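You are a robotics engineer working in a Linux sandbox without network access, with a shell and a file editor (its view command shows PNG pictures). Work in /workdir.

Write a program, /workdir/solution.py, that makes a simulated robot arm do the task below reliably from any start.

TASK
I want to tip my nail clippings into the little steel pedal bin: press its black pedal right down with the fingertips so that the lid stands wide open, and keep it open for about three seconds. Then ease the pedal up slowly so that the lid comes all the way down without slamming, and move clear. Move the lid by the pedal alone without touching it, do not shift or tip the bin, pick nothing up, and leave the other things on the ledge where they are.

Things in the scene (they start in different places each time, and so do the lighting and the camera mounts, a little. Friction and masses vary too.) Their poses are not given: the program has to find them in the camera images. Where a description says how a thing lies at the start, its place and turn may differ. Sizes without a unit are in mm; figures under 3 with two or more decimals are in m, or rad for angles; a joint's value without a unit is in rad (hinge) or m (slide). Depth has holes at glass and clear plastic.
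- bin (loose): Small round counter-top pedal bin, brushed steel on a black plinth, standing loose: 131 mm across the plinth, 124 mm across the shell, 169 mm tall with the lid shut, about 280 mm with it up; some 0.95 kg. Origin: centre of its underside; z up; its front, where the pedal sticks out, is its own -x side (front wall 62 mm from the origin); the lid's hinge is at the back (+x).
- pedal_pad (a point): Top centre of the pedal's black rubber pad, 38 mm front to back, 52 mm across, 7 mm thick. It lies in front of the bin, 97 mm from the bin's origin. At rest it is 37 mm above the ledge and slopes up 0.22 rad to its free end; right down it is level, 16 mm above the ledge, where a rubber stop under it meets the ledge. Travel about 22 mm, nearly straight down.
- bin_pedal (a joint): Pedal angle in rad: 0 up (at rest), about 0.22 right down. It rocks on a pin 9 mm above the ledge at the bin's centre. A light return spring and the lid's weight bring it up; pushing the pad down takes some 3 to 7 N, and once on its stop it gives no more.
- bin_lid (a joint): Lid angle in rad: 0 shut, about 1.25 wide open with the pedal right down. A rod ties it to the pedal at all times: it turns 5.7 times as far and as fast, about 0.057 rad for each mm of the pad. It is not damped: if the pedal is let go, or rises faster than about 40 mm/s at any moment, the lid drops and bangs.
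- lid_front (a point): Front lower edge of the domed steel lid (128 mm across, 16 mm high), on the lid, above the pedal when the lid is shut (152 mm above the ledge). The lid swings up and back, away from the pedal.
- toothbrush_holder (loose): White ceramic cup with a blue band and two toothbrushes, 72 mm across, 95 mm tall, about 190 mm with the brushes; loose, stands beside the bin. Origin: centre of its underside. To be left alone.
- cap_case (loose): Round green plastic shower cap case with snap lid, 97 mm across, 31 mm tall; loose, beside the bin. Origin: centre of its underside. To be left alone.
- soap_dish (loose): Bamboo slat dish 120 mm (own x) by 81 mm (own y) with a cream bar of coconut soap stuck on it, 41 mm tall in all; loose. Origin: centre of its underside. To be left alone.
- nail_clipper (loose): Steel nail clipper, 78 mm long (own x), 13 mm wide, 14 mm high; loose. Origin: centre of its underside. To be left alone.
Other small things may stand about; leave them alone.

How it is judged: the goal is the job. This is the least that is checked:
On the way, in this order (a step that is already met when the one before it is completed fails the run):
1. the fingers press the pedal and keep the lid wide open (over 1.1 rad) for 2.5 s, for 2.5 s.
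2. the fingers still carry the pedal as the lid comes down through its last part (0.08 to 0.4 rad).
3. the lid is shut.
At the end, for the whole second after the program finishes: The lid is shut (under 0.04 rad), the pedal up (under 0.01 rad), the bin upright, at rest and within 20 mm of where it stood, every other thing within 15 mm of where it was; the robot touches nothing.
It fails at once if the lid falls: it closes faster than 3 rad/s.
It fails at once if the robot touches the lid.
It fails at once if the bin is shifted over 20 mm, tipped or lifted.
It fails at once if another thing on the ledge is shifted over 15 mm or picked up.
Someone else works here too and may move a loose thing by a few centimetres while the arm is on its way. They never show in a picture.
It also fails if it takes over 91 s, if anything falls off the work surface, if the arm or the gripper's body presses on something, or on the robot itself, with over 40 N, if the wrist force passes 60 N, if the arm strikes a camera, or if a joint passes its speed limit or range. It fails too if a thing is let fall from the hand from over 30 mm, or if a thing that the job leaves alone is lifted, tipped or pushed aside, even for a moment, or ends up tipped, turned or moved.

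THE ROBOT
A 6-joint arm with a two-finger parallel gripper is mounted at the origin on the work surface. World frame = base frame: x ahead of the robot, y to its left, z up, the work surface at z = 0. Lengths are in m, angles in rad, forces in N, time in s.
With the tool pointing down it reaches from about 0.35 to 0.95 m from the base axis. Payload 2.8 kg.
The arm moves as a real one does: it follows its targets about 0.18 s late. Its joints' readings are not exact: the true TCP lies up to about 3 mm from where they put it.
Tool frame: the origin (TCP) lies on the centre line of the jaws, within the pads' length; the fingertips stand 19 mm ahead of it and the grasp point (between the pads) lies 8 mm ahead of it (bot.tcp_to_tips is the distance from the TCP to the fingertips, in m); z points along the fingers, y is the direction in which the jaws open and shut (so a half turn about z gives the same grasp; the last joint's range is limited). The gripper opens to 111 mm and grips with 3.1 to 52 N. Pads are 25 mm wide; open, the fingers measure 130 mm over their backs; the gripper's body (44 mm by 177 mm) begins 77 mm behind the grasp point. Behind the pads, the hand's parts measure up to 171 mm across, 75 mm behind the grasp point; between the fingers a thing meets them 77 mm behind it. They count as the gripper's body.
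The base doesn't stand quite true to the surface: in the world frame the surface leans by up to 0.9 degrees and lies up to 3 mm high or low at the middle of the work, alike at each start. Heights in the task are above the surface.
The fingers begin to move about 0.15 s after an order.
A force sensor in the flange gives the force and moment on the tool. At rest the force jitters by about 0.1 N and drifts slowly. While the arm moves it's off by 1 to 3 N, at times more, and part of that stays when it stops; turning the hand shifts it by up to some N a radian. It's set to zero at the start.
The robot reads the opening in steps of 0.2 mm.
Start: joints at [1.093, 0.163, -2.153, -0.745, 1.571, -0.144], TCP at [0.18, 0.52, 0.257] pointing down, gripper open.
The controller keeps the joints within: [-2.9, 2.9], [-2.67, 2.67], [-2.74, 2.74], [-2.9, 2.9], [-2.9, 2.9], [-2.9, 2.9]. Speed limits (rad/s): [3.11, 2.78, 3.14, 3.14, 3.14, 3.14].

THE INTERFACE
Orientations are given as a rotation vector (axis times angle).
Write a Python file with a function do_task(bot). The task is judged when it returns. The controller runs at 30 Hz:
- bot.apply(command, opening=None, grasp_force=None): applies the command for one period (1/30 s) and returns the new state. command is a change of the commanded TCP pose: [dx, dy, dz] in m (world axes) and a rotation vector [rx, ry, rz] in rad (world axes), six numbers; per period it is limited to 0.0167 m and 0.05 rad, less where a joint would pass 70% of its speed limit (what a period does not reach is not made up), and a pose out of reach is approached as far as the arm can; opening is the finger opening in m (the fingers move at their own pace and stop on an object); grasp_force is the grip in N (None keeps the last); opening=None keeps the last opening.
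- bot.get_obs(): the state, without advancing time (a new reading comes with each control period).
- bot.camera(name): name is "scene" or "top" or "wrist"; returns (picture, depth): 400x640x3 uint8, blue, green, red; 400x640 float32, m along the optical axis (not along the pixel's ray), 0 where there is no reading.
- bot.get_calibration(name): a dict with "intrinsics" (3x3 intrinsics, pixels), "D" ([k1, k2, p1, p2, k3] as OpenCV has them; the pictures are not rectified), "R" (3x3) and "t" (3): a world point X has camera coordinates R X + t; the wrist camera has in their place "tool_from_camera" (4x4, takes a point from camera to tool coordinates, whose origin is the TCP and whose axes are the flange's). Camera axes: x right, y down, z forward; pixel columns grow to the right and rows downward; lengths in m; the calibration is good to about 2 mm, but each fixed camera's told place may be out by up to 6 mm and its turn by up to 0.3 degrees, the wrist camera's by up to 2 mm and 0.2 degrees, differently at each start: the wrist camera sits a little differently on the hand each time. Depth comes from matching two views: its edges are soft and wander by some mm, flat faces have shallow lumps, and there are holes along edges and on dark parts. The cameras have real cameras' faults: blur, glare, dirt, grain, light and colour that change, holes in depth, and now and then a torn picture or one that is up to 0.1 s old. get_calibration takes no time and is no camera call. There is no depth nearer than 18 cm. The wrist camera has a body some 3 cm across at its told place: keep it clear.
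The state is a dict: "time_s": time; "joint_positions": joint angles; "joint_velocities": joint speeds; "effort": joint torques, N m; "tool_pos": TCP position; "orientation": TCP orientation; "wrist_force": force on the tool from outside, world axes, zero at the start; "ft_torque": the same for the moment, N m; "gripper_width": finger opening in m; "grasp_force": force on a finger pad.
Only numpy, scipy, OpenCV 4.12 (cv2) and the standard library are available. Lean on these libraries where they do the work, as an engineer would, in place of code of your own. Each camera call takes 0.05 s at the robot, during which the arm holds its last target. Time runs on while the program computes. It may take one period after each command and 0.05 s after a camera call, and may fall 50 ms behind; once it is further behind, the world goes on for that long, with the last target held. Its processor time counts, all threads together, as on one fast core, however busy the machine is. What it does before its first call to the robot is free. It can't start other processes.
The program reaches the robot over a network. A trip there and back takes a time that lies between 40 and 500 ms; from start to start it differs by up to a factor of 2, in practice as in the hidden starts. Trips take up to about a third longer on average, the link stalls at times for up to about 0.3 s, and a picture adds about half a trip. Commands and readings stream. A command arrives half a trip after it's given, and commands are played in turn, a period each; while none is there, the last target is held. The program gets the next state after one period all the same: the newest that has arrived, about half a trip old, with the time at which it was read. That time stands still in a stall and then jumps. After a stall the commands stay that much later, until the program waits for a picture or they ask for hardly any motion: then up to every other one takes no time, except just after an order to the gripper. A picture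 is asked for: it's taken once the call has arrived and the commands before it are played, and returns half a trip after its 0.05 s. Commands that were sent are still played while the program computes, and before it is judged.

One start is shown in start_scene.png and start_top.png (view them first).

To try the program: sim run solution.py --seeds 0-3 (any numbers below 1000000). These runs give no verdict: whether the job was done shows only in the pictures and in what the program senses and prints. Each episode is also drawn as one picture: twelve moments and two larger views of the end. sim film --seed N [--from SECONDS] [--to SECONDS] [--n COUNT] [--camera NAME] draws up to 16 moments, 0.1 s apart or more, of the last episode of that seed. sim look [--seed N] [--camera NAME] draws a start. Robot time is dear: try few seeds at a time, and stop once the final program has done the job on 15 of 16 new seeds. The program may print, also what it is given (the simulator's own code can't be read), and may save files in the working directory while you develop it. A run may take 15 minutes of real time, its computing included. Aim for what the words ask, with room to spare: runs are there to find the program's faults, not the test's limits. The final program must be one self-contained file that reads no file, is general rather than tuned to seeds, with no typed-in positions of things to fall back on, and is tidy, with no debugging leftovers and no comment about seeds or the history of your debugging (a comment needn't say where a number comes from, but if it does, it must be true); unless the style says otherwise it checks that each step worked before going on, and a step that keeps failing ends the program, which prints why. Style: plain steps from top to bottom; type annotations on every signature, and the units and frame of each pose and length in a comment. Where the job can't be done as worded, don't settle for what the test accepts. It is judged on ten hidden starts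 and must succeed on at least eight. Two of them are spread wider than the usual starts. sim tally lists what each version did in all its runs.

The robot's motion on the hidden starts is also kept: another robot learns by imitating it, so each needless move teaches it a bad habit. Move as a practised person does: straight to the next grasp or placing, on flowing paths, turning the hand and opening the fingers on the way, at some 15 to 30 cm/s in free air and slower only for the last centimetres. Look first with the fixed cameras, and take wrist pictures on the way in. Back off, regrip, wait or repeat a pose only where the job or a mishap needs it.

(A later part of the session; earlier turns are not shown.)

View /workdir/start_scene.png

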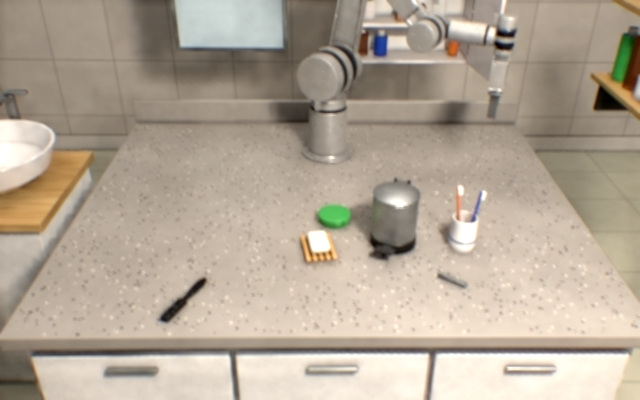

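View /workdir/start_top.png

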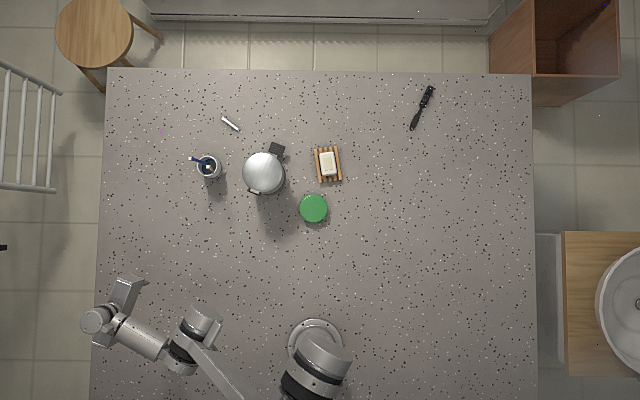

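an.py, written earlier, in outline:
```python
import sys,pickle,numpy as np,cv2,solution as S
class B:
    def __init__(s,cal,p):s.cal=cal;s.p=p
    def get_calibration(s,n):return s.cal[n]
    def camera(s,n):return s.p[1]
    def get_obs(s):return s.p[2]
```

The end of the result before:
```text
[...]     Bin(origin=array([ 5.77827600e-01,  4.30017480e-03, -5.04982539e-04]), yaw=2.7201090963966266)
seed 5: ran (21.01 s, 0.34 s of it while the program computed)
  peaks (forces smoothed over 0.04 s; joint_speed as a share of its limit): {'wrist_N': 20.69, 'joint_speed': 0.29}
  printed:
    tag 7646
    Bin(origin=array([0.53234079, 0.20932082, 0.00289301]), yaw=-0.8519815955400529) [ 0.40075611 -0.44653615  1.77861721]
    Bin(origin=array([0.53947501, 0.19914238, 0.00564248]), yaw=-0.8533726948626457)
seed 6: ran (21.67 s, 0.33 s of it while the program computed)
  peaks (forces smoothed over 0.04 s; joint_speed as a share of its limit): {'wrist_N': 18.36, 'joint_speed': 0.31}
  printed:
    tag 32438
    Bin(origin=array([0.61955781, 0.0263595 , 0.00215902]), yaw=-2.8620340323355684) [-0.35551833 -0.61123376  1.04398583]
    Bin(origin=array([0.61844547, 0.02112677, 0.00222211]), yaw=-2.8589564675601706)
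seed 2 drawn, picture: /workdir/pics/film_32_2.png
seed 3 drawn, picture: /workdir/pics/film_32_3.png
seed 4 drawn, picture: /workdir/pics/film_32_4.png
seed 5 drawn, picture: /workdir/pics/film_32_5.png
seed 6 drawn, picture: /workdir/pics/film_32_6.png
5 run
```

```bash
cd /workdir; python3 rep.py 6489 96694 30525 7646 32438
```

View /workdir/m.png

```text
   score 0.65   score 0.76
6489 reach 0.70 look-survey [ 3.3 -1.6 -2.7] 0 after-look [ 2.8 -8.   0.8] -0 | travel 22.3 off 22.2 open 5.2 on 4.8 vmax 26 vend 10 dead 9.7 F [-6.   3.7 17.8] stop h 38.2
   score 0.54   score 0.67
96694 reach 0.46 look-survey [-4.9  3.1  1.3] 2 after-look [-3.  -5.7  0.8] 1 | travel 22.6 off 22.4 open 4.3 on 3.5 vmax 13 vend 8 dead 5.5 F [-5.9  0.4 20.7] stop h 33.9
   score 0.82   score 0.83
30525 reach 0.49 look-survey [ 1.6  0.5 -0.9] 0 after-look [-0.8  3.1  0.4] -1 | travel 22.4 off 22.4 open 4.2 on 3.8 vmax 17 vend 9 dead 5.6 F [-4.2 -1.2 16.7] stop h 38.5
   score 0.60   score 0.48
7646 reach 0.61 look-survey [4.  7.2 2.9] -1 after-look [  7.1 -10.2   2.7] -0 | travel 21.7 off 21.5 open 4.7 on 4.2 vmax 21 vend 10 dead 8.4 F [-6.4  2.9 19.7] stop h 35.8
   score 0.71   score 0.78
32438 reach 0.52 look-survey [2.5 2.  2.2] 1 after-look [-1.1 -5.2  0.1] 0 | travel 21.7 off 22.0 open 5.1 on 4.4 vmax 13 vend 8 dead 7.5 F [ 4.8 -2.7 17.8] stop h 33.8
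```

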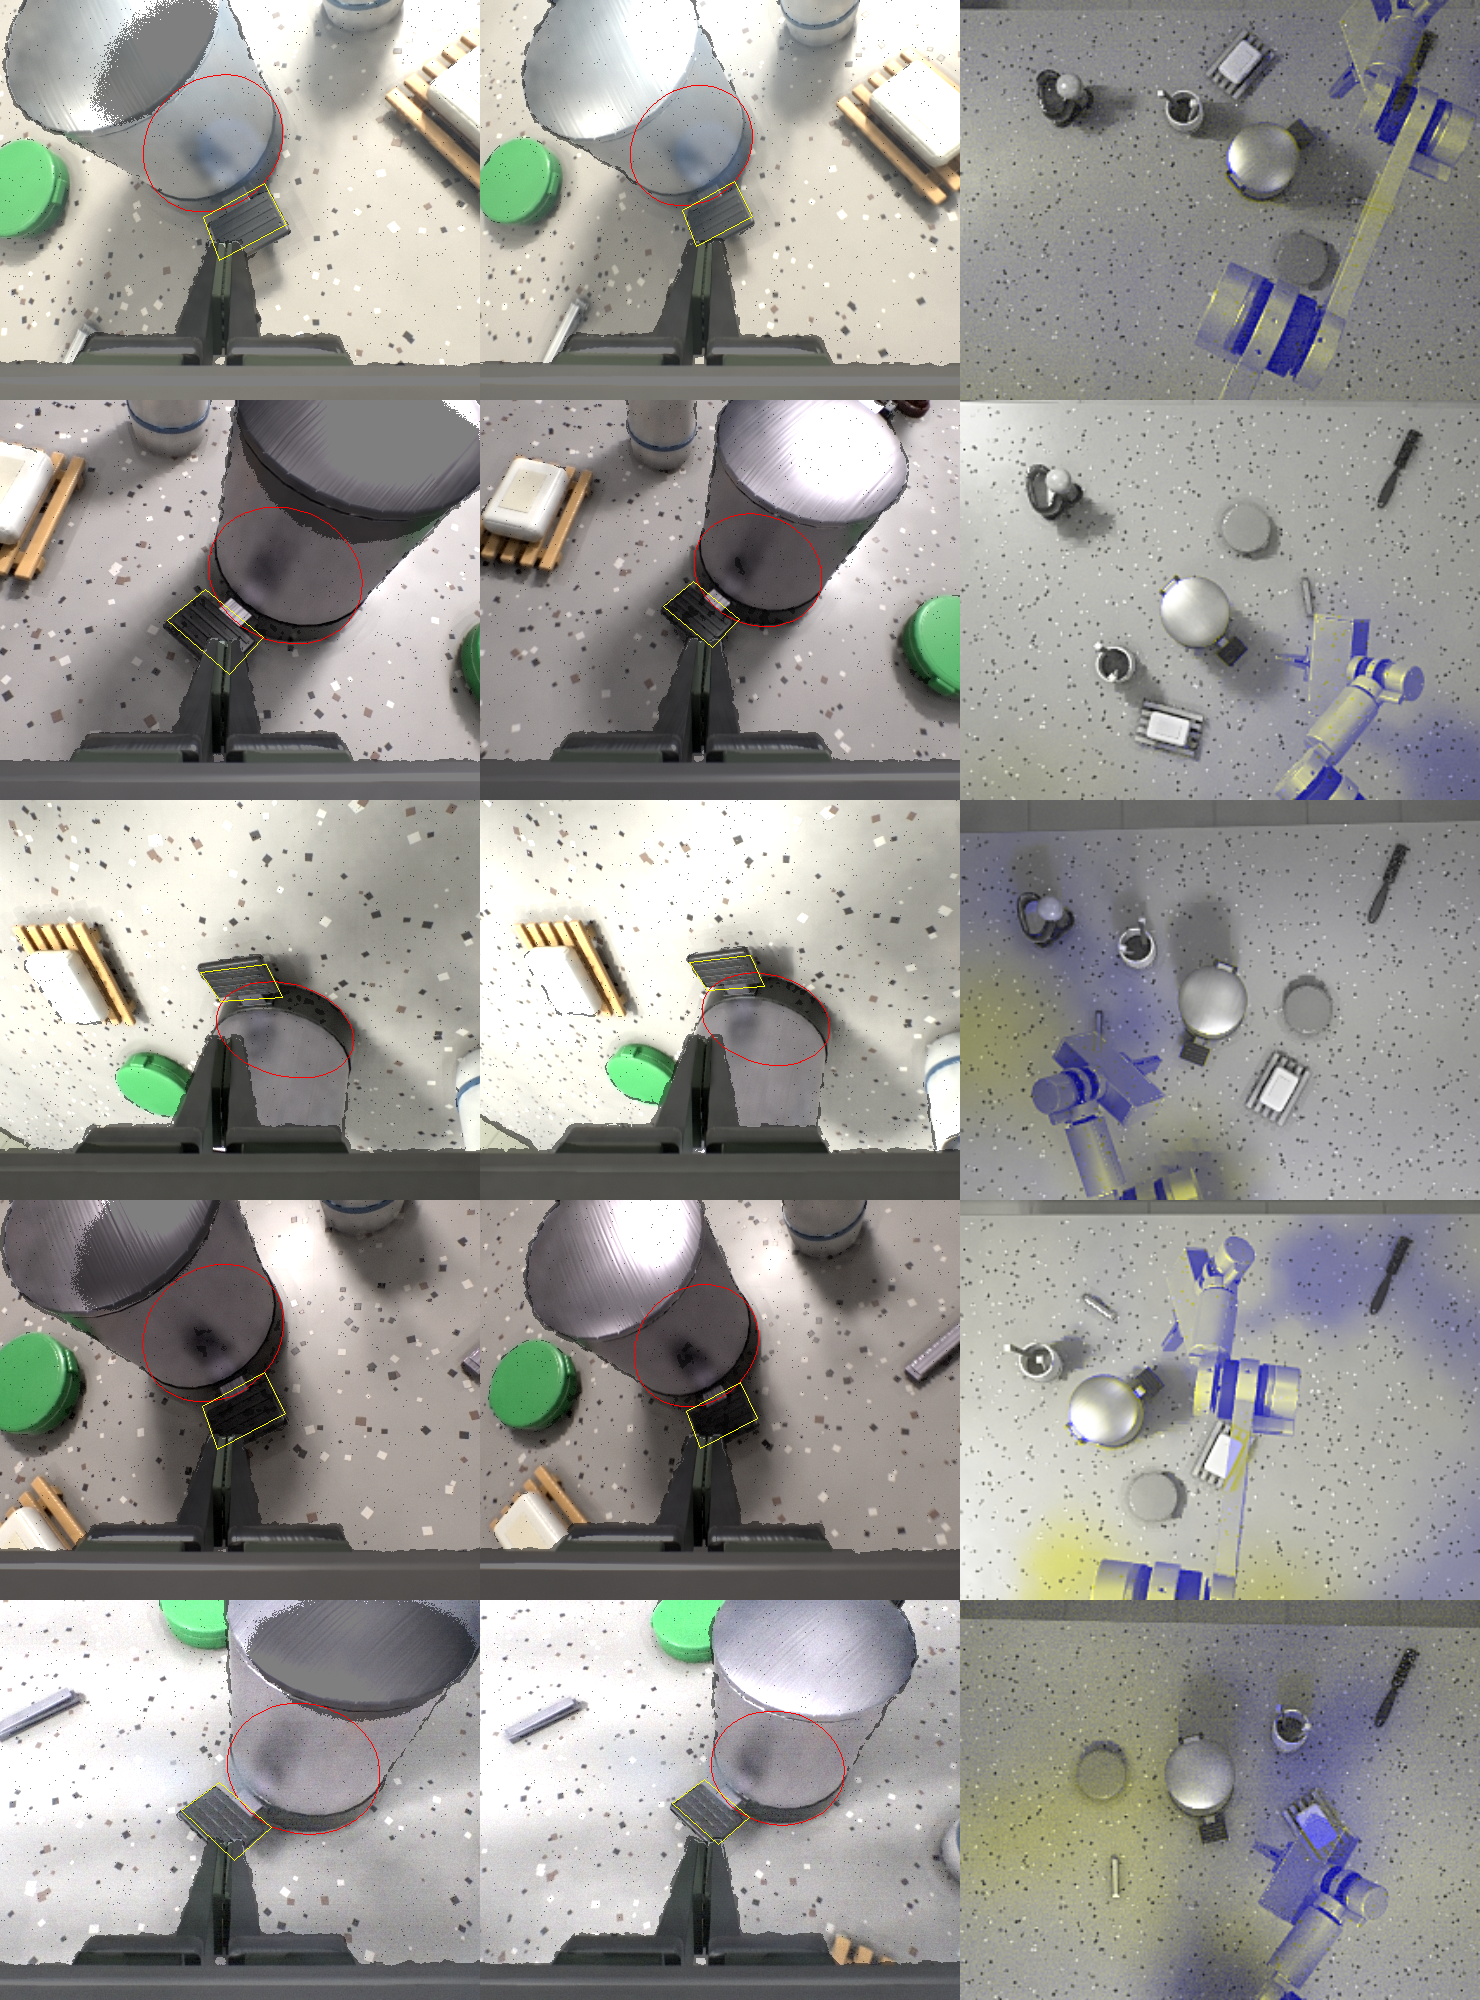

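```bash
cd /workdir; cat > drag.py <<'E'
import sys,numpy as np,cv2,solution as S
from an import B,load
from scipy.spatial.transform import Rotation as Ro
np.set_printoptions(precision=1,suppress=True,linewidth=170)
def shift(cal,P,bn):
    T=[cv2.cvtColor(x[1][0],cv2.COLOR_BGR2GRAY).astype(np.float32) for x in P if x[0]=='top'];c=cal['top']
    X=c['intrinsics']@(c['R']@(bn.origin+[0,0,.15])+c['t']);u,v=np.int32(X[:2]/X[2])
    g=[cv2.resize(a-cv2.GaussianBlur(a,(0,0),2.5),None,fx=5,fy=5,interpolation=cv2.INTER_CUBIC) for a in (T[0],T[-1])]
    m=cv2.circle(np.zeros((250,250),np.float32),(125,125),120,1,-1)
    r=cv2.matchTemplate(g[1][v*5-205:v*5+205,u*5-205:u*5+205],g[0][v*5-125:v*5+125,u*5-125:u*5+125]*m,cv2.TM_CCORR)
    dy,dx=np.array(np.unravel_index(r.argmax(),r.shape))-80;return np.array([-dy,-dx,0])/5*X[2]/c['intrinsics'][0,0]*1e3
if __name__=='__main__':
  rows=[]
  for k in sys.argv[1:]:
    cal,L,P=load(k)
    class BB(B):
        def camera(s,n):return [x for x in P if x[0]==n][0][1]
    b0,th=S.survey(BB(cal,P[0]));W=[x for x in P if x[0]=='wrist'];bn=S.look_closely(B(cal,W[0]),b0)
    print(k,'shift (out,side) mm',(shift(cal,P,b0)@bn.axes())[:2])
    L=L[W[0][3]:W[-1][3]];R=Ro.from_rotvec([l[1]['orientation'] for l in L]);tip=np.array([l[1]['tool_pos'] for l in L])+R.apply([0,0,.019]);tip=(tip-bn.origin)@bn.axes()*1e3
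    F=np.array([l[1]['wrist_force'] for l in L]);F=(F-np.median(F[:25],0))@bn.axes();i=tip[:,2].argmin();tip-=tip[i]
    s=np.arcsin(np.clip(tip[:,2]/100,0,.22));arc=101*np.cos(s)-7*np.sin(s)-101
    m=tip[:,2]<27;im=np.full((400,900,3),255,np.uint8);x=np.linspace(0,899,m.sum());im[::50]=220;im[200]=120
    def ln(y,col):cv2.polylines(im,[np.int32(np.c_[x,200-y[m]])],False,col)
    ln(tip[:,2]*5,(0,0,0));ln((tip[:,0]-arc)*25,(0,0,255));ln(tip[:,1]*25,(0,160,0));ln(F[:,0]*10,(255,0,255));ln(F[:,1]*10,(200,200,0));ln(F[:,2]*10,(255,0,0));rows.append(im)
  if len(rows)%2:rows.append(rows[0]*0)
  cv2.imwrite('m.png',np.vstack([np.hstack(rows[i:i+2]) for i in range(0,len(rows),2)]))
E
python3 drag.py 6489 96694 30525 7646 32438
```

View /workdir/m.png

```text
6489 shift (out,side) mm [4.4 0.3]
96694 shift (out,side) mm [ 2.2 -0.5]
30525 shift (out,side) mm [0.6 0.3]
7646 shift (out,side) mm [ 5.9 -0.1]
32438 shift (out,side) mm [0. 0.]
```

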